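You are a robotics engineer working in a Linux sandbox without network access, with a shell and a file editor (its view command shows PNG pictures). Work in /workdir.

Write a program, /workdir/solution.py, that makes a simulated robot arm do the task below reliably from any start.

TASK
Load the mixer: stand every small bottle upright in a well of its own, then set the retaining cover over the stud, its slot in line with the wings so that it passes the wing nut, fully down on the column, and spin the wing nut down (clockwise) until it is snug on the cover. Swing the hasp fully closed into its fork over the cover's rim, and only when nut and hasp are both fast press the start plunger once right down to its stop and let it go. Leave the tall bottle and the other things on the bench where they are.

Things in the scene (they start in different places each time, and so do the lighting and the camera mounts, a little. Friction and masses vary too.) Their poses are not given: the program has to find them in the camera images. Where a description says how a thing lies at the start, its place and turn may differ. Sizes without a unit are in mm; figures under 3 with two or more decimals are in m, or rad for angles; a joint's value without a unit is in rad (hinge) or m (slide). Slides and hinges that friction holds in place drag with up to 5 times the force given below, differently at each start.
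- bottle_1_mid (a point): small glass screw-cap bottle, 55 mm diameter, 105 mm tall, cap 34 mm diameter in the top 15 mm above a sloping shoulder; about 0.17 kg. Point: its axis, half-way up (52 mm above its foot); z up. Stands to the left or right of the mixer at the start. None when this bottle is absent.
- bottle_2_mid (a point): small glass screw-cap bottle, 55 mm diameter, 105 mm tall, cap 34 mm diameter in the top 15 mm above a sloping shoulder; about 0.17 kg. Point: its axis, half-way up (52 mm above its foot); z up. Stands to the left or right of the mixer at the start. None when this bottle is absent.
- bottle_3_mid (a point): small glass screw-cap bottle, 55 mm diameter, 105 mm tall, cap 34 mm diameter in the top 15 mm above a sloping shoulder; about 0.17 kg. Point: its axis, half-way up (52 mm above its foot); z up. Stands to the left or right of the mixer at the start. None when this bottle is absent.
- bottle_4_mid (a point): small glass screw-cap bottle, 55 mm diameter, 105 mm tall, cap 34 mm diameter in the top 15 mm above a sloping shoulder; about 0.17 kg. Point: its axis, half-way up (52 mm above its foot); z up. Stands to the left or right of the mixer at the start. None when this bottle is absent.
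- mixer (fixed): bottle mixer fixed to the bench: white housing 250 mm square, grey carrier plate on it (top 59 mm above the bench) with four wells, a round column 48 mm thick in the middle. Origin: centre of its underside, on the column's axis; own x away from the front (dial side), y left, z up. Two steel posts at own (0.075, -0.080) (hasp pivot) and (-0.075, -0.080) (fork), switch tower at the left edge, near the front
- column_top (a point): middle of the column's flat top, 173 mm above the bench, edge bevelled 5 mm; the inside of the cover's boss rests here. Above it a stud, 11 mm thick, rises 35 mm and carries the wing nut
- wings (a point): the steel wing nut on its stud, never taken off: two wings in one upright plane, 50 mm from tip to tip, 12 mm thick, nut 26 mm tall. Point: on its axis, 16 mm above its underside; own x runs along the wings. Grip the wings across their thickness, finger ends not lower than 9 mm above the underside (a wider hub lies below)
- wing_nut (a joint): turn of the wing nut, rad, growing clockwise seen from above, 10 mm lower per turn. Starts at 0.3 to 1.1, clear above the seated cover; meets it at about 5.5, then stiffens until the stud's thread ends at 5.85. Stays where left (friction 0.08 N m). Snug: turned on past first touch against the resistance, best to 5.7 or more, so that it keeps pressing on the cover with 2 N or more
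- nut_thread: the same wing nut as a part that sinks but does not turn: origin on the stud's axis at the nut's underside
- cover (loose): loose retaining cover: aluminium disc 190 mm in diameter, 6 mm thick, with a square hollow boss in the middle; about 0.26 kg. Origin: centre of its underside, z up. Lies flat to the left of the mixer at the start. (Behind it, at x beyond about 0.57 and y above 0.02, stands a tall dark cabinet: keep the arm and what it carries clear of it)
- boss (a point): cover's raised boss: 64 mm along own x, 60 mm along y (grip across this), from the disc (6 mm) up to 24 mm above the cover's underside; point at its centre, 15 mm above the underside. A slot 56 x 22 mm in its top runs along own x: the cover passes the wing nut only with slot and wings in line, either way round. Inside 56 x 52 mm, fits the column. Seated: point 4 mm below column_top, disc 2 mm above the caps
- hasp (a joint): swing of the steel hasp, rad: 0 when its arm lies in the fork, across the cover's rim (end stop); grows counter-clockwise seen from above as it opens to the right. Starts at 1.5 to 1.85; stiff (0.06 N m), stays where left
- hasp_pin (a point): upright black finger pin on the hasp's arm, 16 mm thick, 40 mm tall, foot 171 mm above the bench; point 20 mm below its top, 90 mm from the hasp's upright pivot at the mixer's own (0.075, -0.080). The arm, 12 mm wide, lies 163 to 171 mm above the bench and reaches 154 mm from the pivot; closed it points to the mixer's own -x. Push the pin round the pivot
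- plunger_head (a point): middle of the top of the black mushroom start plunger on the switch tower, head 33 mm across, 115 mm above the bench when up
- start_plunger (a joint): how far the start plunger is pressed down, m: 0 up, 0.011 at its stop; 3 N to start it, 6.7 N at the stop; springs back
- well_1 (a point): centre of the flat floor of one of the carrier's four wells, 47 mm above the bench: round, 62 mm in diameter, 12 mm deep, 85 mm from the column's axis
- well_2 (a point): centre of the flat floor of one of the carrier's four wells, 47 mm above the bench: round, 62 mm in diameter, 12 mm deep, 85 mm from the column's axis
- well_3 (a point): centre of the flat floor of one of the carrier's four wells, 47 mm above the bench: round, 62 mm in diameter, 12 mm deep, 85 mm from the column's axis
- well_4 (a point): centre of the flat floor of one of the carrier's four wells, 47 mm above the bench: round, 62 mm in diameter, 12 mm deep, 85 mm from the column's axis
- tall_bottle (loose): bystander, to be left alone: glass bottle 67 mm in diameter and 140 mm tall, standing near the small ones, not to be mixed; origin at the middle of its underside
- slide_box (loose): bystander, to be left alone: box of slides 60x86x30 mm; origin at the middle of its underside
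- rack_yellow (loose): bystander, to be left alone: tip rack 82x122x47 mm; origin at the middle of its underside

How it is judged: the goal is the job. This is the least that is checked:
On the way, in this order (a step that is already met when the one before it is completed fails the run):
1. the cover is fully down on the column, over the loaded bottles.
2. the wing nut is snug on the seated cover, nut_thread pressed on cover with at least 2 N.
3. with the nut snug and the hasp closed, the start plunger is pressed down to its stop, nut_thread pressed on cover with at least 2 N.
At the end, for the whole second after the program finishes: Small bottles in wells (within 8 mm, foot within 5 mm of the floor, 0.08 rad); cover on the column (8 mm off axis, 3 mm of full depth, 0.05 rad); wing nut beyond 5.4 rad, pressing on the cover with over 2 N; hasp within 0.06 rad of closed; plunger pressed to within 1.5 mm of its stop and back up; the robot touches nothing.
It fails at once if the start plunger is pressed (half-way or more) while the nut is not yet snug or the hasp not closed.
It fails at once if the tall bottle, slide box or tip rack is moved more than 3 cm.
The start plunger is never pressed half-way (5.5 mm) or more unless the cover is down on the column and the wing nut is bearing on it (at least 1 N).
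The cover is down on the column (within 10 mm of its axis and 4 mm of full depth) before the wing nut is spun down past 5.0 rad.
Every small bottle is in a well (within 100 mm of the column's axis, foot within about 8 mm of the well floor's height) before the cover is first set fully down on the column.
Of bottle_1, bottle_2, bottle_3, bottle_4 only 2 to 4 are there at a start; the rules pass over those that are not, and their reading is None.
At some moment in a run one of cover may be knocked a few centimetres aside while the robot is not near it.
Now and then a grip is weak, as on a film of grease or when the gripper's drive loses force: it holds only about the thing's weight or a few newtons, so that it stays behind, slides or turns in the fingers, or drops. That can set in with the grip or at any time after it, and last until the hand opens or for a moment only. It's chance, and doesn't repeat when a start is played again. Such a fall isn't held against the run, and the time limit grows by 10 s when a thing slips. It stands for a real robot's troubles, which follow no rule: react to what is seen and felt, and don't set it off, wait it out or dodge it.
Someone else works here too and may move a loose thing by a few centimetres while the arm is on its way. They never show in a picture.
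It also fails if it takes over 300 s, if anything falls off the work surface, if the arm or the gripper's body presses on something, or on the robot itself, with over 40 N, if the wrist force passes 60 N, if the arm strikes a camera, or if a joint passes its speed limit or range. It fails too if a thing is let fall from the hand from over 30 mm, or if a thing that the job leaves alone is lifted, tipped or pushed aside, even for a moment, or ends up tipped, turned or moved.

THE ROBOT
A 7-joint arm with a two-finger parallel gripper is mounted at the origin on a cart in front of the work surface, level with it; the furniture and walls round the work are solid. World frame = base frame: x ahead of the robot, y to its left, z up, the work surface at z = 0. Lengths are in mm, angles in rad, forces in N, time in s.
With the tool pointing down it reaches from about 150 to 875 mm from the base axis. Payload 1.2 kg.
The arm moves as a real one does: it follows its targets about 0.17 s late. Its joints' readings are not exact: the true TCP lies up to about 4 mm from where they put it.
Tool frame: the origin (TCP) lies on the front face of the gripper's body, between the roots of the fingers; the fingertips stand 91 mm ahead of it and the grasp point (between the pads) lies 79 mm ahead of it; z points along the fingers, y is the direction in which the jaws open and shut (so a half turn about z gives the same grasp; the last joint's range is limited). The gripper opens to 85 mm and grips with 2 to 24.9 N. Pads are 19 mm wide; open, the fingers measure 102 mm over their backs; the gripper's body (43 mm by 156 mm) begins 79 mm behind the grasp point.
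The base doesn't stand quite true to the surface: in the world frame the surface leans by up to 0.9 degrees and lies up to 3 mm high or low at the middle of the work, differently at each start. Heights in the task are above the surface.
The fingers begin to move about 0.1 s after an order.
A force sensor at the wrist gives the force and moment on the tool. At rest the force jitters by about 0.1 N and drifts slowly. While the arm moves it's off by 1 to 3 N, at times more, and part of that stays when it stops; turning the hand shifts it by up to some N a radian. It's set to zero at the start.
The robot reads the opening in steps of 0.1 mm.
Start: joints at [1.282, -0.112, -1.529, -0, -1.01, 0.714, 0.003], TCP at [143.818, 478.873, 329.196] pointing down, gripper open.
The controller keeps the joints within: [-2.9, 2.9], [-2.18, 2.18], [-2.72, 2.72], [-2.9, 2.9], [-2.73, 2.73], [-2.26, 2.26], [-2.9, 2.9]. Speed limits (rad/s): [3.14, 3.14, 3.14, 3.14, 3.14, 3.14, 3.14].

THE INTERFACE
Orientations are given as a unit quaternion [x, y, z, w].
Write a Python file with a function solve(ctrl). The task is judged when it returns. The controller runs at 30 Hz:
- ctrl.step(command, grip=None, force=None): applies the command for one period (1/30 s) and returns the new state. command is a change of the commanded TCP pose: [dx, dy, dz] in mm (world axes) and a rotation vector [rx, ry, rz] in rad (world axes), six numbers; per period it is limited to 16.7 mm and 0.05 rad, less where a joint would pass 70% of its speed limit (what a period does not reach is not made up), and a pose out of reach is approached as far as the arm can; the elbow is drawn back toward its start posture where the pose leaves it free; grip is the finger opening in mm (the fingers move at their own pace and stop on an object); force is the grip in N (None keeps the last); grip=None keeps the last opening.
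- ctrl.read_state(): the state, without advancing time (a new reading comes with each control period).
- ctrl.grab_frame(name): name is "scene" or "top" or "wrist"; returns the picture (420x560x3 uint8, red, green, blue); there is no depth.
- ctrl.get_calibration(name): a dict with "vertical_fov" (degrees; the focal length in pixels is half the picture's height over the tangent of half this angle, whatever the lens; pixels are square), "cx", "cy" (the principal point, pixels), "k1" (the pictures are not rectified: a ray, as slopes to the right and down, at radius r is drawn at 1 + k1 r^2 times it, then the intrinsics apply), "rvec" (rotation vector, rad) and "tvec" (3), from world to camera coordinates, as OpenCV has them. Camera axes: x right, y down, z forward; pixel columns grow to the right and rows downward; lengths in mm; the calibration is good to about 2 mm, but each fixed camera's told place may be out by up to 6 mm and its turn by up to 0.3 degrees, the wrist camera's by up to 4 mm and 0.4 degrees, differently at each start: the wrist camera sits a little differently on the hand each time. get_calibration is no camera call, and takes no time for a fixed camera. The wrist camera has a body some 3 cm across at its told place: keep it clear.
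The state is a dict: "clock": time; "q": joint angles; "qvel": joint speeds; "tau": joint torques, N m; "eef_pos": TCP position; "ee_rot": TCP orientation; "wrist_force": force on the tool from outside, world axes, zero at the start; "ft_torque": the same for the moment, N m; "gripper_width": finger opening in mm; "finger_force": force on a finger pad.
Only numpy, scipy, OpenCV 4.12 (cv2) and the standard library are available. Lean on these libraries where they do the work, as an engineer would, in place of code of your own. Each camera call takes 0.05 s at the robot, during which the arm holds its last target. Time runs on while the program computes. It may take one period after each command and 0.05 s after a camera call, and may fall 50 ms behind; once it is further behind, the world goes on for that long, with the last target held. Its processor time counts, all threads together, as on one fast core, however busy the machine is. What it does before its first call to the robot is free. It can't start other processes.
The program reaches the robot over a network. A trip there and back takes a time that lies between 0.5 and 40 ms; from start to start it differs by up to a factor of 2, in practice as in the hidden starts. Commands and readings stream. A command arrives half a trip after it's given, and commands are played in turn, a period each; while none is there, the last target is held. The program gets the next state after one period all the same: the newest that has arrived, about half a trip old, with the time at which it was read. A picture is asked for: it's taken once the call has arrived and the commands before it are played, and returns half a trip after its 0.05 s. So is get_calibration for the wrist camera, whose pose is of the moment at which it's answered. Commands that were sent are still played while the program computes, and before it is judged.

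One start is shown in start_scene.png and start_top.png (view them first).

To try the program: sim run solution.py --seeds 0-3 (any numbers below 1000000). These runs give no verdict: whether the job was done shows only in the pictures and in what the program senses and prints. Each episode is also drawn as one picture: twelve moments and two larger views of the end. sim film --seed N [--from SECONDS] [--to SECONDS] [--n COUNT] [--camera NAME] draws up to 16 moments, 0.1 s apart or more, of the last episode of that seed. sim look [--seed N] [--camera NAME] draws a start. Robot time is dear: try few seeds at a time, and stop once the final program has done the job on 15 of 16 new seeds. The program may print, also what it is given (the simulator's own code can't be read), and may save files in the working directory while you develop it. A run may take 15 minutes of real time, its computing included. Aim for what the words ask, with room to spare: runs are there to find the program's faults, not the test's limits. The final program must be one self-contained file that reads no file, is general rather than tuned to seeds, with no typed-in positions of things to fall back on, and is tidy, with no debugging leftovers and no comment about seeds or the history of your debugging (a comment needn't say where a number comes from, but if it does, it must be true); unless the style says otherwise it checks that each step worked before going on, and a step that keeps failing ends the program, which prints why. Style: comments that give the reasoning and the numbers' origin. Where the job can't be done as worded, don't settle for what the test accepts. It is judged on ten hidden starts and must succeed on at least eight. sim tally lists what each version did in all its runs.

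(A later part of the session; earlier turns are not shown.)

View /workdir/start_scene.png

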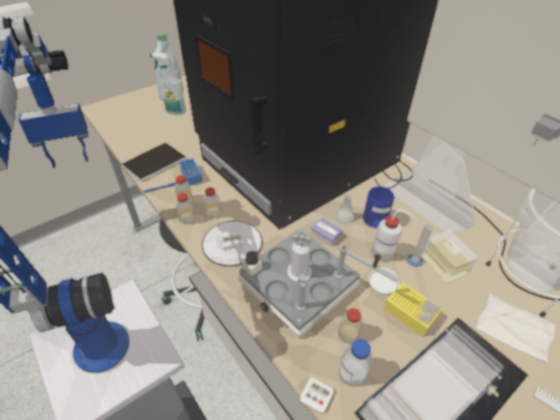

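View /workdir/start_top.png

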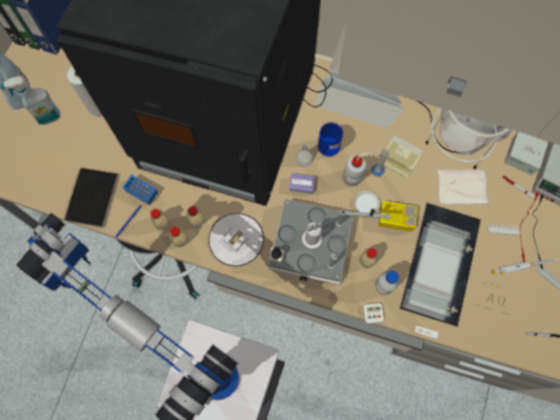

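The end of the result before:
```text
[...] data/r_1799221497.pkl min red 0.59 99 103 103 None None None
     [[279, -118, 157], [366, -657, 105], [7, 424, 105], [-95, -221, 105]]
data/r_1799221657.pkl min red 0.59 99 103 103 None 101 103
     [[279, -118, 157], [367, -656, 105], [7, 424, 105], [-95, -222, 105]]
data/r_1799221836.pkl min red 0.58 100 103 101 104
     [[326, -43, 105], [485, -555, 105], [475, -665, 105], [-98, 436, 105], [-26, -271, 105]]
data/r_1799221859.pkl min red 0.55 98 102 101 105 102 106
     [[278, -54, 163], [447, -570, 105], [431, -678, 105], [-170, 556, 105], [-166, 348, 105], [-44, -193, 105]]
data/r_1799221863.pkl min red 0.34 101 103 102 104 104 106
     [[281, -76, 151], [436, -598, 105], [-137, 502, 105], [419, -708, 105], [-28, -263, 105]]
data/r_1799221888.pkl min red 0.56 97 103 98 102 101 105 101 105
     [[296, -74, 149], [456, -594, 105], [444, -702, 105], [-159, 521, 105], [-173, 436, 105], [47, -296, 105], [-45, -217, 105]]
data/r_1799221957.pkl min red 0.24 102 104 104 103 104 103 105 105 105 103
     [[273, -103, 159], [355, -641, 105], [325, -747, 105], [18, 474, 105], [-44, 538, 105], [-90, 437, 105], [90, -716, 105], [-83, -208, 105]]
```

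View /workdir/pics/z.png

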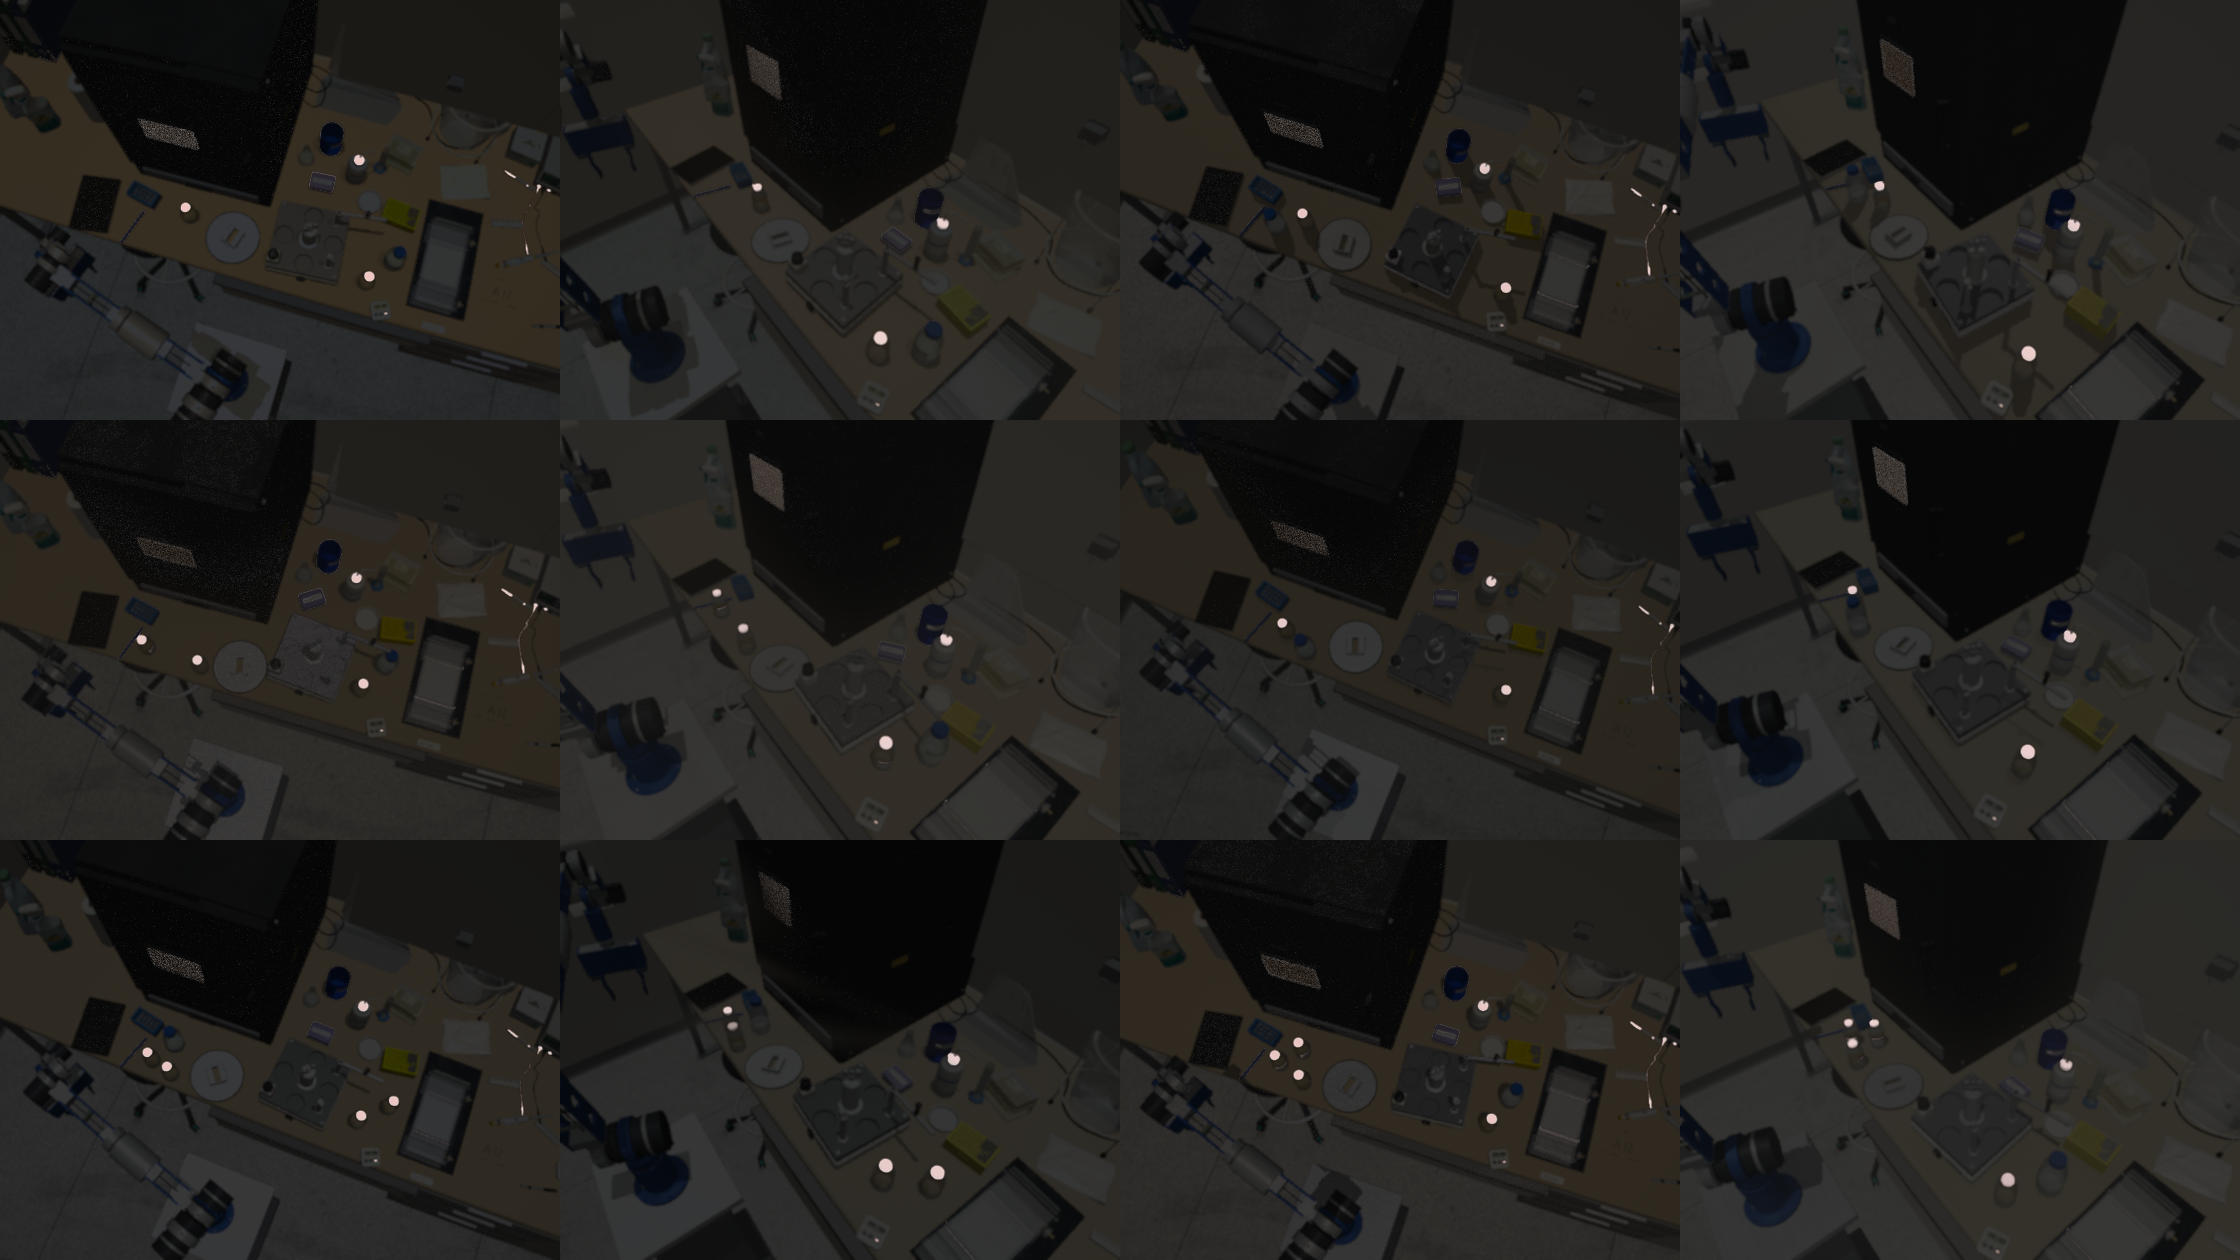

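```bash
cd /workdir; grep -h "DBG cover \[" dev/b1.txt | awk '{printf "%s ",$NF}'; cd dev; python3 - <<'E'
from ed import *
import ed
rep("# half the redness of a cap in shadow and glare","# the bench has about 0, a cap in shadow and glare 0.24")
rep('''                    and np.abs(cap[:2]).max() > HOUSING_HALF and cap[2] < 140
''','''                    and (world[:2] < CABINET_CORNER).any()
                    and np.abs(cap[:2]).max() > HOUSING_HALF and cap[2] < 140
''')
rep('''                self.not_caps += [cap] * (self.free_spot is None)
''','''                self.not_caps.append(cap)
                if not self.disturbed:      # nothing has fallen, so it was miscounted
                    self.bottles -= 1
''')
rep("max(2, self.bottles - len(self.not_caps))","max(2, self.bottles)")
rep('''        if self.free_spot is None:
            raise Failed("a bottle does not stand as it should at the start")
''','')
rep('''        arm.holding, self.load = arm.width, (BOTTLE_R, BOTTLE_H - 10)
''','''        arm.holding, self.load = arm.width, (BOTTLE_R, BOTTLE_H - 10)
        if self.free_spot is None:
            self.free_spot = pose
''')
rep("return cover if share > 0.45 else None","return cover if share > 0.38 else None")
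save()
open('dbg_solution.py','w').write(ed.s)
ed.s=''.join(l for l in ed.s.splitlines(True) if 'DBG' not in l)
save()
E
cd ..; awk 'length>100{print FILENAME": "FNR}' solution.py; cat solution.py | sed -n 1,620p
```

```bash
cd /workdir; sleep 1; sed -n '620,960p' solution.py
```

```text
0.08 1.00 0.90 0.78 0.04 1.00 0.89 0.78 0.03 1.00 0.89 0.76 0.06 1.00 0.89 0.76 solution.py: 359
solution.py: 750
solution.py: 803
solution.py: 883
solution.py: 909
solution.py: 1065
"""Load the bottle mixer, fasten its cover and start it.

The fixed cameras only say roughly where things are. The wrist camera, calibrated on the mixer
at the start, measures each thing just before it is gripped, and every contact is felt for with
the force sensor. All work is done in the mixer's own frame. A hand pose is (x, y, z, heading):
the place midway between the fingertips, tool pointing down, and the direction in which the
wrist camera sticks out; the jaws open across that direction. Units: mm, rad, N, s.
"""
import cv2
import numpy as np
from scipy.ndimage import map_coordinates
from scipy.optimize import least_squares
from scipy.spatial.transform import Rotation

# ---- Sizes given in the task's description ----
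HOUSING_HALF, PLATE_Z, WELL_FLOOR_Z, COLUMN_TOP_Z = 125, 59, 47, 173
WELLS = 85.0 * np.array([[1, 0], [0, 1], [-1, 0], [0, -1]])
BOTTLE_R, BOTTLE_H, CAP_R, CAP_H = 27.5, 105, 17, 15
TALL_R, TALL_H = 33.5, 140
SEATED_CAP_Z = WELL_FLOOR_Z + BOTTLE_H
COVER_R, DISC_H, BOSS_H, BOSS_WIDTH, BOSS_LENGTH = 95, 6, 24, 60, 64
COVER_SEAT_Z = COLUMN_TOP_Z - 4 - 15        # the underside of the seated cover
NUT_TOUCH, NUT_SNUG, NUT_END, NUT_LEAD = 5.5, 5.7, 5.85, 10 / (2 * np.pi)
NUT_H, WING_WIDTH = 26, 12
PIVOT, FORK = np.array([75.0, -80.0]), np.array([-75.0, -80.0])
PIN_ORBIT, PIN_R, PIN_TOP_Z, HASP_LENGTH, HASP_TOP_Z = 90, 8, 211, 154, 171
PLUNGER_Z, PLUNGER_TRAVEL = 115, 11
FINGER_LENGTH, FULL_GRIP, REACH, RATE = 91, 24.9, 875, 30

# ---- Sizes of visible outlines, measured in wrist pictures ----
PLATE_HALF, WELL_RIM_R, COLLAR_R, COLLAR_Z = 120, 32.2, 33.8, 65
RIM_INNER_R = 93.4                          # inner edge of the black band round the cover
CAP_SEEN_R, CAP_SEEN_H = 16.75, 11          # the red part of a cap
RED = 0.15                                  # the bench has about 0, a cap in shadow and glare 0.24
FINGERTIP_ROW = 250                         # the fingers stay below this row of the picture
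CAMERA_REACH = 76                           # from the tool's axis, as the calibration tells

# The cabinet, in the world frame, triangulated with the fixed cameras. With the gap that is
# kept, its corner makes the task's keep-out zone; the door's handle juts out beyond that zone.
CABINET_CORNER = np.array([587.0, 37.0])
HANDLE, HANDLE_R, HANDLE_SPAN = np.array([558.0, 74.0]), 14, (315, 495)
GAP = 17

NUT_TOP_Z = 213                             # the highest thing on the mixer, at the start
CRUISE_Z = NUT_TOP_Z + 20
LAST_JOINT_RANGE = 2.7                      # the joint's limit is 2.9
STILL = 6                                   # periods by which the arm follows its targets
CAP_DEPTH = CAP_H - 3                       # the fingertips stop short of the shoulder
COVER_OPENING = 84
PIN_SLACK = 5                               # between the hasp's pin and each jaw
CARRY_SPEED = 220                           # keeps the acceleration near 0.1 g
TRIES = 5


class Failed(Exception):
    """The job can't be carried on."""


class Retry(Exception):
    """This try at a step went wrong, and another is worth making."""


# ---------------------------------------------------------------- geometry

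def rigid(rotvec=(0, 0, 0), shift=(0, 0, 0)):
    """A 4x4 pose from a rotation vector and a translation."""
    pose = np.eye(4)
    pose[:3, :3] = cv2.Rodrigues(np.array(rotvec, float))[0]
    pose[:3, 3] = shift
    return pose


def moved(pose, points):
    return np.asarray(points, float) @ pose[:3, :3].T + pose[:3, 3]


def direction(angle):
    return np.stack([np.cos(angle), np.sin(angle)], -1)


def bearing(xy):
    return np.arctan2(xy[..., 1], xy[..., 0])


def distance(a, b=0):
    return np.linalg.norm(np.asarray(a, float) - b, axis=-1)


def at_height(xy, z):
    xy = np.asarray(xy, float)
    return np.concatenate([xy, np.broadcast_to(z, xy.shape[:-1])[..., None]], -1)


def circle(centre, z, radius, count):
    """Points on a level circle, and their outward normals."""
    out = direction(np.arange(count) * 2 * np.pi / count)
    return at_height(np.asarray(centre) + radius * out, z), at_height(out, 0)


def make_grid(centre, half, pitch):
    axes = [c + pitch * np.arange(-int(h / pitch), int(h / pitch) + 1)
            for c, h in zip(centre, np.broadcast_to(half, 2))]
    return np.stack(np.meshgrid(*axes, indexing="ij"), -1)


def leaning(lean, tcp):
    """The turn about the TCP that takes the tool as read to the tool as it really stands.

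    It comes from offsets in the joints' readings, so it swings round with the arm: 'lean' is
    a roll and a pitch about the arm's own direction.
    """
    turn = rigid(moved(rigid((0, 0, bearing(tcp))), (*lean, 0)))
    turn[:3, 3] = tcp - moved(turn, tcp)
    return turn


def on_hasp(angle, radius):
    """The point of the hasp's arm at this radius from the pivot."""
    return PIVOT - np.asarray(radius, float)[..., None] * direction(angle)


def nut_underside(turn):
    return COVER_SEAT_Z + BOSS_H + (NUT_TOUCH - turn) * NUT_LEAD


# ---------------------------------------------------------------- vision

class Picture:
    """An image with its lens; 'pose' maps points of the scene to the camera's axes."""

    def __init__(self, image, calibration):
        self.rgb = image.astype(np.float32)
        self.focal = image.shape[0] / 2 / np.tan(np.radians(calibration["vertical_fov"]) / 2)
        self.centre = np.array([calibration["cx"], calibration["cy"]])
        self.k1 = calibration["k1"]
        self.told = self.pose = rigid(calibration["rvec"], calibration["tvec"])
        self.tcp = None

    def wrist_pose(self, frame, mount, lean):
        return mount @ self.told @ np.linalg.inv(leaning(lean, self.tcp)) @ frame

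    def eye(self):
        return np.linalg.inv(self.pose)[:3, 3]

    def project(self, points, pose=None):
        p = moved(self.pose if pose is None else pose, points)
        slope = p[..., :2] / np.maximum(p[..., 2:], 1)
        # Clamped so that the distortion can't fold far-off points back into view.
        r2 = np.minimum((slope ** 2).sum(-1, keepdims=True), 1.5)
        return slope * (1 + self.k1 * r2) * self.focal + self.centre

    def cast(self, pixel, z):
        """Where the ray through a pixel is at height z (one height or several)."""
        slope = cv2.undistortPoints(((pixel - self.centre) / self.focal).reshape(1, 1, 2),
                                    np.eye(3), np.array([self.k1, 0, 0, 0])).ravel()
        ray, eye = np.r_[slope, 1] @ self.pose[:3, :3], self.eye()
        return eye + np.multiply.outer((z - eye[2]) / ray[2], ray)

    def sample(self, layer, points):
        """A wrist picture's values at the points; nan where the fingers might hide them."""
        return read_pixels(layer[:FINGERTIP_ROW], self.project(points))

    def plan(self, layer, grid, z):
        """The layer resampled on a grid of (x, y) at height z: free of perspective there."""
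        pixels = self.project(at_height(grid, z)).astype(np.float32)
        return cv2.remap(layer, pixels, None, cv2.INTER_LINEAR, borderMode=cv2.BORDER_REPLICATE)

    def grey(self):
        return self.rgb.mean(2)

    def tint(self, channel, others):
        """How far one channel exceeds others, as a share of brightness: shadows cancel."""
        own, rest = self.rgb[..., channel], self.rgb[..., others].max(2)
        return (own - rest) / (own + rest + 20)

    def red(self):
        """Like a tint, less any yellow, so that the tan bench and the liquids come to nothing."""
        r, g, b = np.moveaxis(self.rgb, 2, 0)
        return (r - np.maximum(g, b) - np.maximum(g - b, 0)) / (r + g + 20)

    def blue(self):
        return self.tint(2, [0, 1])

    def tan(self):
        return self.tint(0, [2])

    def brightest(self):
        return self.rgb.max(2)


def read_pixels(layer, pixels):
    return map_coordinates(layer, [pixels[..., 1], pixels[..., 0]], order=1, cval=np.nan)


def disc_mean(plan, radius, pitch):
    size = 2 * int(radius / pitch) + 1
    disc = cv2.getStructuringElement(cv2.MORPH_ELLIPSE, (size, size)).astype(np.float32)
    return cv2.filter2D(plan.astype(np.float32), -1, disc / disc.sum())


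def peak(plan):
    return np.unravel_index(plan.argmax(), plan.shape)


def fit_edges(layers, outline, guess, spread, reaches, min_rise):
    """Fit a model's parameters so that its outline lies on the edges in the pictures.

    outline(params, nudge) gives, for each layer, the outline's pixels after a shift of
    'nudge' mm toward the side on which the layer is brighter. 'spread' is how far the guess
    may be out. Each round seeks the steepest rise within 'reach' pixels across the outline
    and gives little weight to stray finds (shadows, things in front). Returns the parameters
    and the share of the outline that was found within a pixel.
    """
    guess, spread = np.array(guess, float), np.array(spread, float)
    layers = [cv2.GaussianBlur(layer, (0, 0), 0.6) for layer in layers]
    params = guess
    for reach in reaches:
        offsets = np.arange(-reach - 0.5, reach + 0.6, 0.25)
        pixels = outline(params, 0)
        across = [q - p for p, q in zip(pixels, outline(params, 0.5))]
        across = [a / distance(a)[:, None] for a in across]
        profiles = np.vstack([read_pixels(layer, p[:, None] + offsets[:, None] * a[:, None])
                              for layer, p, a in zip(layers, pixels, across)])
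        pixels, across = np.vstack(pixels), np.vstack(across)
        rise = np.nan_to_num(profiles[:, 4:] - profiles[:, :-4])    # over one pixel
        best = rise.argmax(1)
        seen = (rise.max(1) > min_rise) & (best > 0) & (best < rise.shape[1] - 1)
        edges = pixels + offsets[2:-2][best, None] * across

        def misses(p):
            return ((np.vstack(outline(p, 0)) - edges) * across).sum(1)

        for _ in range(2):
            weight = 2 * seen / np.sqrt(1 + (misses(params) / max(reach / 3, 0.6)) ** 2)
            params = least_squares(lambda p: np.r_[weight * misses(p), (p - guess) / spread],
                                   params, x_scale=spread, max_nfev=4).x
    return params, np.mean(seen & (np.abs(misses(params)) < 1))


def match_outline(picture, grid, z, outline, turns=(0,)):
    """Slide and turn a level outline over the grid; returns the best (place, turn, score).

    Edges count by their direction alone, whatever their strength or sign, so that dim and
    bright scenes score alike: a gradient is coded by twice its angle. A perfect fit scores 1.
    """
    points, normals = outline
    pitch = grid[1, 0, 0] - grid[0, 0, 0]
    level = np.log(picture.plan(picture.grey(), grid, z) + 10)
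    slope = cv2.Sobel(level, -1, 0, 1) + 1j * cv2.Sobel(level, -1, 1, 0)
    field = slope ** 2 / (np.abs(slope) ** 2 + 0.2 ** 2)    # 0.2 is above the image's noise
    field = np.dstack([field.real, field.imag]).astype(np.float32)
    half = int(distance(points[:, :2]).max() / pitch) + 2
    found = []
    for turn in turns:
        spin = rigid((0, 0, turn))
        cells = np.round(moved(spin, points)[:, :2] / pitch).astype(int) + half
        template = np.zeros((2 * half + 1, 2 * half + 1, 2), np.float32)
        np.add.at(template, tuple(cells.T), direction(2 * bearing(moved(spin, normals))))
        score = cv2.matchTemplate(field, template, cv2.TM_CCORR) / len(points)
        found.append((grid[half:, half:][peak(score)], turn, score.max()))
    return max(found, key=lambda match: match[2])


def mixer_outline():
    """The plate's sides, the wells' rims and the column's collar; normals to the bright side."""
    parts = []
    along = np.linspace(-110, 110, 36)[:, None]
    for well in WELLS:
        out = well / distance(well)
        side = PLATE_HALF * out + along * [-out[1], out[0]]
        parts.append((at_height(side, PLATE_Z), at_height(np.tile(out, (len(side), 1)), 0)))
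        parts.append(circle(well, PLATE_Z, WELL_RIM_R, 36))
    points, normals = circle((0, 0), COLLAR_Z, COLLAR_R, 36)
    parts.append((points, -normals))
    return [np.vstack(column) for column in zip(*parts)]


def spot_mixer(picture):
    """The mixer's rough pose, searched for over the bench within reach, front to the robot."""
    place, turn, score = match_outline(picture, make_grid((550, 0), (380, 600), 3), PLATE_Z,
                                       mixer_outline(), np.arange(-0.6, 0.61, 0.03))
    if score < 0.25:
        raise Failed("the mixer is not to be seen")
    return rigid((0, 0, turn), at_height(place, 0))


def survey_mixer(pictures, frame):
    """The mixer's pose, the wrist camera's mounting error and the tool's lean, fitted together.

    The mounting error turns with the hand and the mixer doesn't, so views at several headings
    tell those apart. The lean shows as a sideways drift between high and low views.
    """
    points, normals = mixer_outline()

    def unpack(p):
        return frame @ rigid(p[:3], p[3:6]), rigid(p[6:9], p[9:12]), p[12:]

    def outline(p, nudge):
        return [pic.project(points + nudge * normals, pic.wrist_pose(*unpack(p)))
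                for pic in pictures]

    # Shadows beside the plate would mislead a wide search for edges, so the fit starts from a
    # match of the whole outline in each picture.
    matched = []
    for pic in pictures:
        place, turn, _ = match_outline(pic, make_grid((0, 0), 200, 1.25), PLATE_Z,
                                       (points, normals), np.arange(-0.04, 0.041, 0.01))
        matched.append(pic.project(moved(rigid((0, 0, turn), at_height(place, 0)), points)))
    spread = np.array([0.01, 0.01, 0.1, 20, 20, 5] + [0.005] * 3 + [2.5] * 3 + [0.01] * 2)
    start = least_squares(lambda p: np.r_[0.05 * np.ravel(np.subtract(outline(p, 0), matched)),
                                          p / spread], np.zeros(14), x_scale=spread).x
    params, share = fit_edges([pic.rgb[..., 0] for pic in pictures], outline, start, spread,
                              (4, 3, 2, 2, 1.5), 2.5)
    if share < 0.45:
        raise Failed("the mixer's outline does not fit the wrist pictures")
    return *unpack(params), share


def find_plunger(pictures):
    """The black head, where it is dark in every view, in the plate's front left quarter."""
    grid = make_grid((-85, 95), 50, 1)
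    seen = np.array([pic.sample(pic.brightest(), at_height(grid, PLUNGER_Z - 5))
                     for pic in pictures])
    darkness = disc_mean(-np.log(np.nan_to_num(np.fmax.reduce(seen), nan=255) + 10), 17, 1)
    return grid[peak(darkness)]


def find_hasp(pictures):
    """The hasp's angle: the one at which its pin is black in all the pictures."""
    angles = np.arange(-0.1, 2.1, 0.005)
    # Points inside its stem and inside the ball on top.
    body = np.vstack([circle((0, 0), z, r, 12)[0] for z, r in ((182, 3.5), (192, 3.5), (203, 6))])
    points = at_height(on_hasp(angles, PIN_ORBIT), 0)[:, None] + body
    seen = np.array([pic.sample(pic.brightest(), points) for pic in pictures])
    level = np.nan_to_num(np.fmax.reduce(seen), nan=255).mean(1)
    if level.min() > 0.6 * np.median(level):
        raise Retry("the hasp's pin is not to be seen")
    return angles[level < level.min() + 2].mean()


def find_nut(picture, low, high):
    """The nut's turn, between low and high (under half a turn apart), seen from straight above.

    The wings lie along the mixer's x at no turn.
    """
    along = np.r_[-23:-10, 11:24]
    sides = np.array([[a, side * WING_WIDTH / 2, 0] for a in along for side in (-1, 1)])
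    normals = np.tile([0.0, 1, 0], (len(sides), 1))
    z = nut_underside((low + high) / 2) + 16
    _, turn, score = match_outline(picture, make_grid((0, 0), 26.5, 0.5), z, (sides, normals),
                                   -np.arange(low, high, 0.015))
    return -turn, score


def red_spots(picture, known):
    """Pixel centres of the red patches big enough to be part of a cap, but for known caps."""
    _, _, stats, centres = cv2.connectedComponentsWithStats((picture.red() > RED).astype(np.uint8))
    return [centre for centre, area in zip(centres[1:], stats[1:, cv2.CC_STAT_AREA])
            if 20 <= area <= 400 and all(distance(picture.project(cap), centre) > 9 for cap in known)]


def spot_caps(top, scene, known):
    """Rough tops of the red caps: by stereo, or as if on the bench where one camera can't see."""
    heights = np.arange(10.0, 230, 2)
    others, caps, paired = red_spots(scene, known), [], set()
    for pixel in red_spots(top, known):
        ray = top.cast(pixel, heights)
        cap = top.cast(pixel, BOTTLE_H - 5)
        if others:
            miss = distance(scene.project(ray)[:, None], np.array(others))
            step, other = peak(-miss)
            if miss[step, other] < 7:
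                # Stereo is good to some 20 mm in height: enough to tell a standing bottle.
                cap = cap if abs(heights[step] - cap[2]) < 35 else ray[step]
                paired.add(other)
        caps.append(cap)
    caps += [scene.cast(pixel, BOTTLE_H - 5) for k, pixel in enumerate(others) if k not in paired]
    return [cap + (0, 0, 5) for cap in caps]


def size_up_caps(picture):
    """The caps in a wrist picture, however they lie: (place, jaws' direction or None).

    A cap's diameter shows from any side, and gives its distance. From above, the cap of a
    lying bottle is a bar across the bottle, and the jaws must close along that bar.
    """
    # The opening removes the thin red band of the bottles' labels.
    mask = cv2.morphologyEx((picture.red() > RED).astype(np.uint8), cv2.MORPH_OPEN, np.ones((7, 7)))
    caps, eye = [], picture.eye()
    for contour in cv2.findContours(mask, cv2.RETR_EXTERNAL, cv2.CHAIN_APPROX_NONE)[0]:
        box = cv2.boxPoints(cv2.minAreaRect(contour))
        corners = np.array([picture.cast(corner, eye[2] - 200) for corner in box])
        short, long = sorted(np.diff(corners[:3], axis=0), key=distance)
        lying = distance(short) < 0.75 * distance(long)
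        # A contour runs through the centres of the outermost pixels: add one pixel.
        diameter = distance(long if lying else short) + 200 / picture.focal
        place = eye + (corners.mean(0) - eye) * 2 * CAP_SEEN_R / diameter
        if place[2] > -20:
            caps.append((place, bearing(long) if lying else None))
    return caps


def spot_tall_bottle(top, scene, grid):
    """The place on the grid where both cameras see a blue cap at the tall bottle's height."""
    blue = [pic.plan(pic.blue(), grid, TALL_H - 7) > 0.12 for pic in (top, scene)]
    ringed = [2 * disc_mean(b, 20, 3) - disc_mean(b, 34, 3) for b in blue]
    score = np.minimum(*ringed)
    return grid[peak(score)], score.max()


def fit_cap(picture, guess, search):
    """The middle of the top of the upright red cap nearest the guess (x, y, z), or None."""
    red = picture.red()
    grid = make_grid(guess[:2], search + CAP_R, 1.5)
    filled = disc_mean(picture.plan(red, grid, guess[2] - 5) > RED, CAP_R + 3, 1.5)
    peaks = ((filled > 0.3) & (filled == cv2.dilate(filled, np.ones((21, 21))))
             & (distance(grid, guess[:2]) < search))
    if not peaks.any():
        return None
    start = min(grid[peaks], key=lambda xy: distance(xy, guess[:2]))
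    rim, out = circle((0, 0), 0, CAP_SEEN_R, 72)
    # The outline is the top edge on the far side and the lower edge on the near side. How much
    # of the dim side wall shows depends on the light, so that depth is fitted too.
    lower = np.outer(out[:, :2] @ (picture.eye()[:2] - start) > 0, (0, 0, -1))

    def outline(p, nudge):
        return [picture.project(p[:3] + rim + p[3] * lower - nudge * out)]

    spread = (20, 20, 20, 2)
    fit, _ = fit_edges([red], outline, [*start, guess[2], CAP_SEEN_H], spread, (12, 7, 3), 0.06)
    # A plain difference of channels puts a blurred edge where it is; the tint shifts it.
    redder = picture.rgb[..., 0] - 1.2 * picture.rgb[..., 1]
    fit, share = fit_edges([redder], outline, fit, spread, (2, 2), 4)
    return fit[:3] if share > 0.5 else None


def is_seated(picture, well, depth_error):
    """Whether a cap is where that of a bottle upright in this well would be.

    A foot on the rim lifts the cap by 12 mm or tips it aside by as much.
    """
    seat = np.r_[WELLS[well], SEATED_CAP_Z]
    cap = fit_cap(picture, seat, 20)
    if cap is None:
        return False
    # The cap's size gives its distance only roughly; its direction is exact.
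    in_line = picture.cast(picture.project(cap), SEATED_CAP_Z)
    return distance(in_line, seat) < 6 and abs(cap[2] - seat[2]) < depth_error


def cover_is_seated(cover):
    """The boss has 4 mm of play on the column; where it can catch, it is 8 mm or more high."""
    return distance(cover[:2]) < 6.5 and abs(cover[2] - COVER_SEAT_Z) < 5


def fit_cover(picture, guess):
    """The middle of the cover's underside from its black rim, and the share of rim found."""
    rim, out = circle((0, 0), DISC_H, RIM_INNER_R, 180)
    return fit_edges([np.sqrt(picture.grey())],
                     lambda p, nudge: [picture.project(p + rim - nudge * out)],
                     guess, (15, 15, 15), (14, 8, 4, 2), 0.6)


def find_cover(picture, near, search, heights):
    """The cover lying level near a place, at about one of the heights; None if it doesn't."""
    grid, rim = make_grid(near, COVER_R + search, 2), circle((0, 0), 0, COVER_R - 1, 120)
    matches = [(*match_outline(picture, grid, z + DISC_H, rim), z) for z in heights]
    place, _, _, z = max(matches, key=lambda match: match[2])
    cover, share = fit_cover(picture, at_height(place, z))
    return cover if share > 0.38 else None


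def find_slot(picture, cover):
    """The direction of the cover's slot: the bench's tan shows through it."""
    grid = make_grid(cover[:2], 32, 0.5)
    tan = picture.plan(picture.tan(), grid, cover[2] + BOSS_H - 3)
    boss = distance(grid, cover[:2]) < 32
    low, high = np.percentile(tan[boss], (30, 92))
    mask = cv2.morphologyEx(((tan > (low + high) / 2) & boss).astype(np.uint8), cv2.MORPH_OPEN,
                            np.ones((5, 5)))
    contours, _ = cv2.findContours(mask, cv2.RETR_EXTERNAL, cv2.CHAIN_APPROX_NONE)
    if not contours:
        raise Retry("the cover's slot is not to be seen")
    corners = cv2.boxPoints(cv2.minAreaRect(max(contours, key=cv2.contourArea)))[:, ::-1]
    side = max(np.diff(corners[:3], axis=0), key=distance)
    if distance(side) * 0.5 < 40:
        raise Retry("the cover's slot is not to be seen whole")
    return bearing(side)


# ---------------------------------------------------------------- arm

class Arm:
    """Moves the hand in the mixer's frame, and takes pictures in that frame."""

    def __init__(self, ctrl):
        self.ctrl = ctrl
        self.state = ctrl.read_state()
        self.frame, self.mount, self.lean = np.eye(4), np.eye(4), np.zeros(2)
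        self.finger = FINGER_LENGTH     # corrected by touch for the camera's error in height
        self.top_error = np.eye(4)    # the overhead camera's error, as seen at the mixer
        self.holding = None             # the width of the thing carried
        self.forces = [np.array(self.state["wrist_force"])]
        self.adopt_reading()
        self.pose = np.zeros(4)
        self.pose = self.actual()

    def adopt_reading(self):
        """Commands are changes of a target that can't be read: at rest the arm is on it."""
        self.sent = (np.array(self.state["eef_pos"]), Rotation.from_quat(self.state["ee_rot"]))

    def set_frame(self, frame, mount=np.eye(4), lean=(0, 0)):
        self.frame, self.mount, self.lean = frame, mount, lean
        self.pose = self.actual()

    def correct_height(self, excess):
        """A touch showed that the fingertips' height was reckoned too high by this much."""
        self.finger += excess
        self.pose = self.pose - (0, 0, excess, 0)

    def actual(self):
        """The hand's pose by the joints' readings."""
        tcp = np.array(self.state["eef_pos"])
        tool = rigid(Rotation.from_quat(self.state["ee_rot"]).as_rotvec(), tcp)
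        tool = np.linalg.inv(self.frame) @ leaning(self.lean, tcp) @ tool
        turn = (bearing(-tool[:2, 0]) - self.pose[3] + np.pi) % (2 * np.pi) - np.pi
        return np.r_[tool[:3, 3] - (0, 0, self.finger), self.pose[3] + turn]

    def last_joint(self, poses):
        """With the tool down, the last joint makes up the arm's bearing less the heading."""
        return (bearing(moved(self.frame, poses[..., :3])) - poses[..., 3]
                - bearing(self.frame[:2, 0]))

    @property
    def width(self):
        return self.state["gripper_width"]

    def force(self, periods=2):
        return np.mean(self.forces[-periods:], axis=0) @ self.frame[:3, :3]

    def step(self, pose=None, **grip):
        if pose is not None:
            self.pose = np.array(pose, float)
        tcp = moved(self.frame, self.pose[:3] + (0, 0, self.finger))
        c, s = direction(self.pose[3])
        down = np.array([[-c, -s, 0], [-s, c, 0], [0, 0, -1]])
        turn = Rotation.from_matrix(leaning(self.lean, tcp)[:3, :3].T @ self.frame[:3, :3] @ down)
        command = np.r_[tcp - self.sent[0], (turn * self.sent[1].inv()).as_rotvec()]
        self.sent = (tcp, turn)
        self.state = self.ctrl.step(command, **grip)
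        self.forces = self.forces[-9:] + [np.array(self.state["wrist_force"])]
        if self.holding and self.width < self.holding - 8:
            self.holding = None
            self.step(grip=56)      # shutting further would only flick the thing about
            raise Retry("it slipped out of the fingers")

    def wait(self, periods):
        for _ in range(periods):
            self.step()

    def settle(self, within=0.6):
        """Wait until the arm has crept on to its target, which takes up to about a second."""
        calm = 0
        for _ in range(45):
            before = self.state["eef_pos"]
            self.step()
            near = distance(self.state["eef_pos"], self.sent[0]) < within
            calm = calm + 1 if near and distance(self.state["eef_pos"], before) < 0.1 else 0
            if calm >= 4:
                break

    def glide(self, speed, length):
        """Shares of a move's length, period by period: even speed between soft ramps."""
        pace = np.convolve(np.ones(int(length / speed * RATE) + 1), np.hanning(16)[1:-1])
        return np.cumsum(pace) / pace.sum()

    def move(self, target, speed=320, limit=25):
        """Go in a straight line; back off if the hand meets more than 'limit'."""
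        start, target, rest = self.pose, np.array(target, float), self.force(5)
        # 1.3 rad/s keeps the turn inside the controller's 0.05 rad a period.
        length = max(distance(target[:3], start[:3]), abs(target[3] - start[3]) / 1.3 * speed)
        for share in self.glide(speed, length) if length > 0.05 else ():
            self.step(start + share * (target - start))
            if distance(self.force(), rest) > limit:
                self.yield_to_contact()
                raise Retry("the hand met something on its way")

    def yield_to_contact(self, back=(0, 0, 0)):
        """Take back the part of the command that the arm has not carried out, and 'back' more.

        The joints' friction keeps up some 6 N, which is 2 mm of command, until it is undone.
        """
        start, end = self.pose, self.actual() + np.r_[back, 0]
        for share in np.linspace(0.2, 1, 5):
            self.step(start + share * (end - start))
        self.wait(STILL)

    def rise(self, z, speed=320):
        self.move([*self.pose[:2], z, self.pose[3]], speed, limit=40)

    def feel(self, way, length, speed, limit, give=0.0):
        """Creep along a direction until resisted by 'limit'; returns the pose there, or None.

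        The arm is about 3 N/mm stiff and follows 0.2 s late, so each 10 mm/s adds some 6 N
        after the stop. With 'give' (mm per period and N) the hand yields to sideways forces.
        """
        way, rest, pace = np.array(way, float), self.force(5), speed / RATE
        for k in range(int(length / pace) + STILL):
            push = self.force() - rest
            if -push @ way > limit:
                return self.actual()
            side = push - way * (push @ way)
            drift = give * side * max(0, 1 - 1.5 / (distance(side) + 1e-6))    # 1.5 N is noise
            self.step(self.pose + np.r_[way * pace * (k < length / pace) + drift, 0])
        return None

    def jaws(self, opening, force=FULL_GRIP, wait=True):
        """Open or shut the fingers; waits for them to stop."""
        self.step(grip=opening, force=force)
        widths = []
```

```text
        widths = []
        while wait and len(widths) < 60 and (len(widths) < 9 or np.ptp(widths[-4:]) > 0.2):
            self.step()
            widths.append(self.width)

    def look(self):
        self.settle(within=2)
        picture = Picture(self.ctrl.grab_frame("wrist"), self.ctrl.get_calibration("wrist"))
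        picture.tcp = np.array(self.state["eef_pos"])
        picture.pose = picture.wrist_pose(self.frame, self.mount, self.lean)
        return picture

    def overview(self, name):
        picture = Picture(self.ctrl.grab_frame(name), self.ctrl.get_calibration(name))
        picture.pose = picture.told @ (self.top_error if name == "top" else np.eye(4)) @ self.frame
        return picture


def hand_shape(opening, load=None):
    """The hand as upright cylinders: (toward the camera, along the jaws, radius, bottom, top).

    Heights count from the fingertips. A load is (radius, how far it hangs below them).
    """
    rows = [(CAMERA_REACH, 0, 22, 130, 176)]
    rows += [(0, along, 28, FINGER_LENGTH - 4, 190) for along in (-59, -30, 0, 30, 59)]
    for side in (-1, 1):        # the fingers widen toward their roots
        along = side * (opening / 2 + 4)
        rows += [(0, along, 11, 0, 40), (0, along, 19, 40, FINGER_LENGTH)]
    if load:
        rows.append((0, 0, load[0], -load[1], 20))
    return np.array(rows, float)


# The wrist doesn't turn with the hand, and a motor sticks out 80 mm to the arm's right.
WRIST_SHAPE = np.array([(0, 0, 35, 190, 340), (0, -30, 32, 275, 340), (0, -58, 32, 275, 340)])


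def place_shape(shape, xy, turn):
    """Where a shape's cylinders stand when it is at xy, turned so."""
    turn = turn[..., None]
    return (xy[..., None, :] + shape[:, :1] * direction(turn)
            + shape[:, 1:2] * direction(turn + np.pi / 2))


def cabinet_gap(shape, tips, turn):
    """The least gap between the cabinet and a shape, at poses given in the world frame."""
    parts = place_shape(shape, tips[..., :2], turn)
    short = CABINET_CORNER - parts
    to_wall = distance(np.maximum(short, 0)) + np.minimum(short.max(-1), 0) - shape[:, 2]
    z = tips[..., 2:]
    above_or_below = np.maximum(z + shape[:, 3] - HANDLE_SPAN[1], HANDLE_SPAN[0] - z - shape[:, 4])
    to_handle = np.maximum(distance(parts, HANDLE) - HANDLE_R - shape[:, 2], above_or_below)
    return np.minimum(to_wall, to_handle).min(-1)


# ---------------------------------------------------------------- the job

class Job:
    def __init__(self, ctrl):
        self.arm = Arm(ctrl)
        self.waiting = []       # tops of the caps of the bottles still to be loaded
        self.loaded = []        # numbers of the wells that hold a bottle
        self.bottles = 0        # how many there are in all
        self.not_caps = []      # places where a red spot turned out to be no bottle
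        self.disturbed = False  # a bottle may have fallen on or about the mixer
        self.height_known = False
        self.tall = self.plunger = self.hasp = self.nut = None
        self.free_spot = None   # the hand's pose when it last took a thing off the bench
        self.load = None        # (radius, how far it hangs below the fingertips)

    def say(self, text):
        print(f"{self.arm.state['clock']:6.1f} s  {text}")

    def run(self):
        self.survey()
        while self.attempt("loading a bottle", self.load_next_bottle):
            pass
        self.attempt("fitting the cover", self.fit_cover_on)
        self.attempt("tightening the nut", self.tighten_nut)
        self.attempt("closing the hasp", self.close_hasp)
        self.press_plunger()

    def attempt(self, what, step):
        for _ in range(TRIES):
            try:
                return step()
            except Retry as trouble:
                reason = trouble
                self.say(f"{what}: {reason}")
                self.withdraw()
        raise Failed(f"{what} failed {TRIES} times; last: {reason}")

    def withdraw(self):
        """Get the hand empty and clear. A thing still held goes back to the bench."""
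        arm = self.arm
        if arm.holding:
            try:
                self.set_down_on_bench()
            except Retry as trouble:
                if arm.holding:
                    raise Failed(f"the thing in the hand can't be put back: {trouble}")
        arm.jaws(np.clip(arm.width + 20, 56, 85))
        self.follow(self.climb(arm.pose, max(CRUISE_Z, arm.pose[2]), hand_shape(arm.width)))

    def set_down_on_bench(self):
        arm, hang = self.arm, self.load[1]
        above = np.r_[self.free_spot[:2], hang + 22, self.free_spot[3]]
        shape = hand_shape(arm.width, self.load)
        self.follow(self.route(above, shape, CRUISE_Z + hang), CARRY_SPEED)
        arm.settle()
        if arm.feel((0, 0, -1), 45, 14, 3) is None:
            raise Retry("the thing in the hand met no bench")
        arm.yield_to_contact((0, 0, 1.5))
        arm.holding = None
        arm.jaws(np.clip(arm.width + 30, 56, 85))

    # ---- keeping clear

    def obstacles(self, berth=0):
        """Upright cylinders (x, y, radius, top).

        Loose things may have been moved since they were seen, so they get a berth, as far as
        that leaves the hand its room where it is now.
        """
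        rows = [(0, 0, 27, NUT_TOP_Z), (*PIVOT, 14, 182), (*FORK, 18, 185),
                (*self.plunger, 30, PLUNGER_Z), (*on_hasp(self.hasp, PIN_ORBIT), PIN_R, PIN_TOP_Z)]
        edge = make_grid((0, 0), HOUSING_HALF - 15, 22).reshape(-1, 2)
        rows += [(*xy, 15, PLATE_Z) for xy in edge if np.abs(xy).max() > HOUSING_HALF - 20]
        rows += [(*xy, 8, HASP_TOP_Z) for xy in on_hasp(self.hasp, np.linspace(0, HASP_LENGTH, 16))]
        rows += [(*WELLS[k], BOTTLE_R, SEATED_CAP_Z) for k in self.loaded]
        loose = [(*cap[:2], BOTTLE_R, cap[2]) for cap in self.waiting] + [(*self.tall, TALL_R, TALL_H)]
        for x, y, radius, top in loose:
            spare = distance(self.arm.pose[:2], (x, y)) - radius - BOTTLE_R - GAP
            rows.append((x, y, radius + np.clip(spare, 0, berth), top))
        return np.array(rows, float)

    def room(self, poses, shape, obstacles=None):
        """The least gap, at each pose, to the cabinet and to obstacles that the hand is beside."""
        poses, frame = np.asarray(poses, float), self.arm.frame
        tips = moved(frame, poses[..., :3])
        room = np.minimum(cabinet_gap(shape, tips, poses[..., 3] + bearing(frame[:2, 0])),
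                          cabinet_gap(WRIST_SHAPE, tips, bearing(tips)))
        for x, y, radius, top in () if obstacles is None else obstacles:
            low = shape[poses[..., 2].min() + shape[:, 3] < top + 10]
            if len(low):
                gaps = distance(place_shape(low, poses[..., :2], poses[..., 3]), (x, y))
                gaps = np.where(poses[..., 2:3] + low[:, 3] < top + 10, gaps - low[:, 2], np.inf)
                room = np.minimum(room, gaps.min(-1) - radius)
        if obstacles is not None and shape[-1, 2] == BOTTLE_R:
            # Never over the plunger, however high: a bottle that slipped would start the mixer.
            room = np.minimum(room, distance(poses[..., :2], self.plunger) - BOTTLE_R)
        return np.where(np.abs(self.arm.last_joint(poses)) < LAST_JOINT_RANGE, room, -np.inf)

    def best_pose(self, point, shape, headings=None, near=None):
        """The pose at a point with ample room and little turning; returns it and its room.

        Room straight above it counts too, though less: the hand has to get there.
        """
        headings = np.arange(-3.6, 3.7, 0.1) if headings is None else np.array(headings)
        poses = at_height(np.tile(point, (len(headings), 1)), headings)
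        room = self.room(poses, shape, self.obstacles())
        overhead = self.room(at_height(at_height(poses[:, :2], CRUISE_Z), headings), shape)
        near = self.arm.pose[3] if near is None else near
        best = np.argmax(np.minimum(room, 25) + np.clip(overhead, -20, 25) / 2
                         - 2 * np.abs(headings - near))
        return poses[best], room[best]

    def pick_way(self, ways, shape, obstacles, needed):
        """The first of the ways (each a row of waypoints) with enough room, else the roomiest."""
        ways = np.asarray(ways, float)
        shares = np.linspace(0, 1, 20)[:, None]
        poses = ways[:, :-1, None] + shares * np.diff(ways, axis=1)[:, :, None]
        room = self.room(poses, shape, obstacles).min((1, 2))
        best = np.argmax(np.minimum(room, needed))
        return list(ways[best]), room[best]

    def climb(self, pose, z, shape):
        """Waypoints from a pose up to height z: straight up, or out from under the handle."""
        needed = min(GAP, self.room(pose, shape)) - 1
        way, room = self.pick_way([[pose, [*pose[:2], z, pose[3]]]], shape, None, needed)
        if room < needed:
            under = max(pose[2], HANDLE_SPAN[0] - 190 - GAP)
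            dodges = sorted(((-back, 0, 0, turn) for back in (0, 15, 30, 45, 60)
                             for turn in (0, -0.4, 0.4, -0.8, 0.8)), key=lambda d: abs(d[3]) * 30 - d[0])
            low, high = np.r_[pose[:2], under, pose[3]], np.r_[pose[:2], z, pose[3]]
            dodge, more = self.pick_way([[low, low + d, high + d] for d in np.array(dodges)], shape,
                                        self.obstacles(), needed)
            if more > room:
                way, room = [pose, *dodge], more
        if room < 0:
            raise Retry("the cabinet is in the way")
        return way

    def plan(self, target, shape, z, obstacles=None):
        """Waypoints to the target, crossing at height z; and the room it has to spare.

        The crossing has at most one corner, over the bench, and the hand may do its turning
        before the corner, after it, or all along.
        """
        up, down = self.climb(self.arm.pose, z, shape), self.climb(target, z, shape)[::-1]
        a, c = up[-1], down[0]
        needed = min(GAP, self.room([a, c], shape).min()) - 1
        way, room = self.pick_way([[a, c]], shape, obstacles, needed)
        if room < needed <= self.room([a, c], shape, obstacles).min():
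            corners = make_grid((-30, 0), (120, 270), 30).reshape(-1, 2)
            first, second = distance(corners, a[:2]), distance(corners, c[:2])
            ways = [[a, [*corners[k], z, a[3] + share * (c[3] - a[3])], c]
                    for k in np.argsort(first + second)[:90]
                    for share in (first[k] / (first[k] + second[k]), 0, 1)]
            way, room = self.pick_way(ways, shape, obstacles, needed)
        return up[1:] + way[1:] + down[1:], room - needed

    def route(self, target, shape, z):
        """Waypoints to the target at a height where only the cabinet can be in the way."""
        way, spare = self.plan(target, shape, z)
        if spare < -8:
            raise Retry("there is no clear way past the cabinet")
        return way

    def follow(self, way, speed=320):
        for pose in way:
            self.arm.move(pose, speed)

    def travel(self, target):
        """Take the empty hand to the target, over everything on the bench."""
        target = np.array(target, float)
        height = max(CRUISE_Z, min(target[2], self.arm.pose[2]))
        self.follow(self.route(target, hand_shape(85), height))

    def look_down_on(self, xy, z, heading=0.0):
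        """A picture with the camera, rather than the fingers, straight above a place."""
        self.travel([*(xy - CAMERA_REACH * direction(heading)), z, heading])
        return self.arm.look()

    # ---- finding things

    def survey(self):
        """Find the mixer and its parts, and calibrate the wrist camera on it."""
        arm = self.arm
        rough = spot_mixer(arm.overview("top"))
        arm.set_frame(rough)
        self.tall, score = spot_tall_bottle(arm.overview("top"), arm.overview("scene"),
                                            make_grid((0, 0), (240, 750), 3))
        if score < 0.4:
            raise Failed("the tall bottle is not to be seen")
        self.take_stock()       # now, while the arm hides nothing
        self.bottles = len(self.waiting)
        pictures = []
        # Headings all round, at two heights; the last view is from straight over the nut.
        for pose in ((-20, -20, 340, 1.9), (0, -20, CRUISE_Z, 1.2), (10, -30, 340, -0.4),
                     (0, -10, CRUISE_Z, -1.9), (-CAMERA_REACH, 0, CRUISE_Z, 0)):
            self.travel(pose)
            if not pictures:
                arm.wait(36)
                arm.adopt_reading()
            pictures.append(arm.look())
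        frame, mount, lean, share = survey_mixer(pictures, rough)
        arm.set_frame(frame, mount, lean)
        arm.top_error = rigid(shift=np.r_[rough[:2, 3] - frame[:2, 3], 0])
        for picture in pictures:
            picture.pose = picture.wrist_pose(frame, mount, lean)
        self.plunger = find_plunger(pictures)
        self.hasp = find_hasp(pictures)
        self.say(f"{self.bottles} bottles; mixer at {frame[:3, 3].round()}, hasp at {self.hasp:.2f}")

    def take_stock(self):
        """List the bottles still on the bench, and see whether the tall one was moved."""
        top, scene = self.arm.overview("top"), self.arm.overview("scene")
        tall, score = spot_tall_bottle(top, scene, make_grid(self.tall, 90, 3))
        if score > 1:
            self.tall = tall
        self.waiting = []
        for cap in spot_caps(top, scene, at_height(WELLS[self.loaded], SEATED_CAP_Z)):
            # The wash bottle at the back has a red cap too, but it is taller and further off.
            world = moved(self.arm.frame, cap)
            if (abs(world[0] - self.arm.frame[0, 3]) < 210 and distance(world[:2]) < REACH
                    and (world[:2] < CABINET_CORNER).any()
                    and np.abs(cap[:2]).max() > HOUSING_HALF and cap[2] < 140
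                    and all(distance(cap[:2], other[:2]) > 45
                            for other in self.waiting + self.not_caps)):
                self.waiting.append(cap)
        # Nearest first clears the way for the rest; a fallen one needs the most room of all.
        self.waiting.sort(key=lambda cap: (cap[2] < 65, distance(cap[:2])))

    def inspect_mixer(self):
        """See which wells are loaded; returns the other caps on the mixer."""
        picture = self.look_down_on(np.array([55.0, 0]), 330)
        self.loaded = [k for k in range(len(WELLS)) if is_seated(picture, k, 25)]
        known = picture.project(at_height(WELLS[self.loaded], SEATED_CAP_Z))
        strays = [cap for cap, _ in size_up_caps(picture) if np.abs(cap[:2]).max() < HOUSING_HALF + 10
                  and (distance(known, picture.project(cap)) > 15).all()]
        return strays

    # ---- bottles

    def load_next_bottle(self):
        """Move one bottle to a well; False if none is left."""
        strays = self.inspect_mixer() if self.disturbed else []
        self.take_stock()
        if not (strays or self.waiting or self.disturbed) and len(self.loaded) < len(WELLS):
            self.travel([-CAMERA_REACH, 0, CRUISE_Z, 0])    # in case the arm was hiding one
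            self.take_stock()
        if not (strays or self.waiting) or len(self.loaded) == len(WELLS):
            if len(self.loaded) < max(2, self.bottles):
                raise Failed("a bottle is missing")
            return False
        cap = (strays + self.waiting)[0]
        self.strike_off(cap)
        if strays or not self.reach_bottle(cap):
            self.stand_bottle_up(cap)
            raise Retry("a fallen bottle had to be stood up first")
        well, way = self.choose_well()
        self.grip_bottle()
        self.disturbed = True
        self.place_bottle(well, way)
        self.disturbed = False
        self.say(f"bottle {len(self.loaded)} stands in its well")
        return True

    def strike_off(self, cap):
        self.waiting = [other for other in self.waiting if distance(other[:2], cap[:2]) > 45]

    def reach_bottle(self, cap):
        """Put the open jaws round a bottle's cap; False if none stands upright there.

        At the cap, the hand is well above the other bottles and the bottle hangs plumb.
        """
        arm, opening, hover = self.arm, 56, 25
        shape = hand_shape(opening)
        cap = np.r_[cap[:2], max(cap[2], BOTTLE_H)]
        z = CRUISE_Z
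        for _ in range(TRIES):
            self.swing_hasp_aside(cap, shape)
            pose, room = self.best_pose(cap - (0, 0, CAP_DEPTH), shape)
            if room < -3:
                raise Retry("there is no room for the hand at the bottle")
            arm.jaws(opening + 20, wait=False)
            self.travel([*pose[:2], z, pose[3]])
            cap = fit_cap(arm.look(), cap, 60)
            if cap is None or cap[2] < BOTTLE_H - 25:
                return False
```

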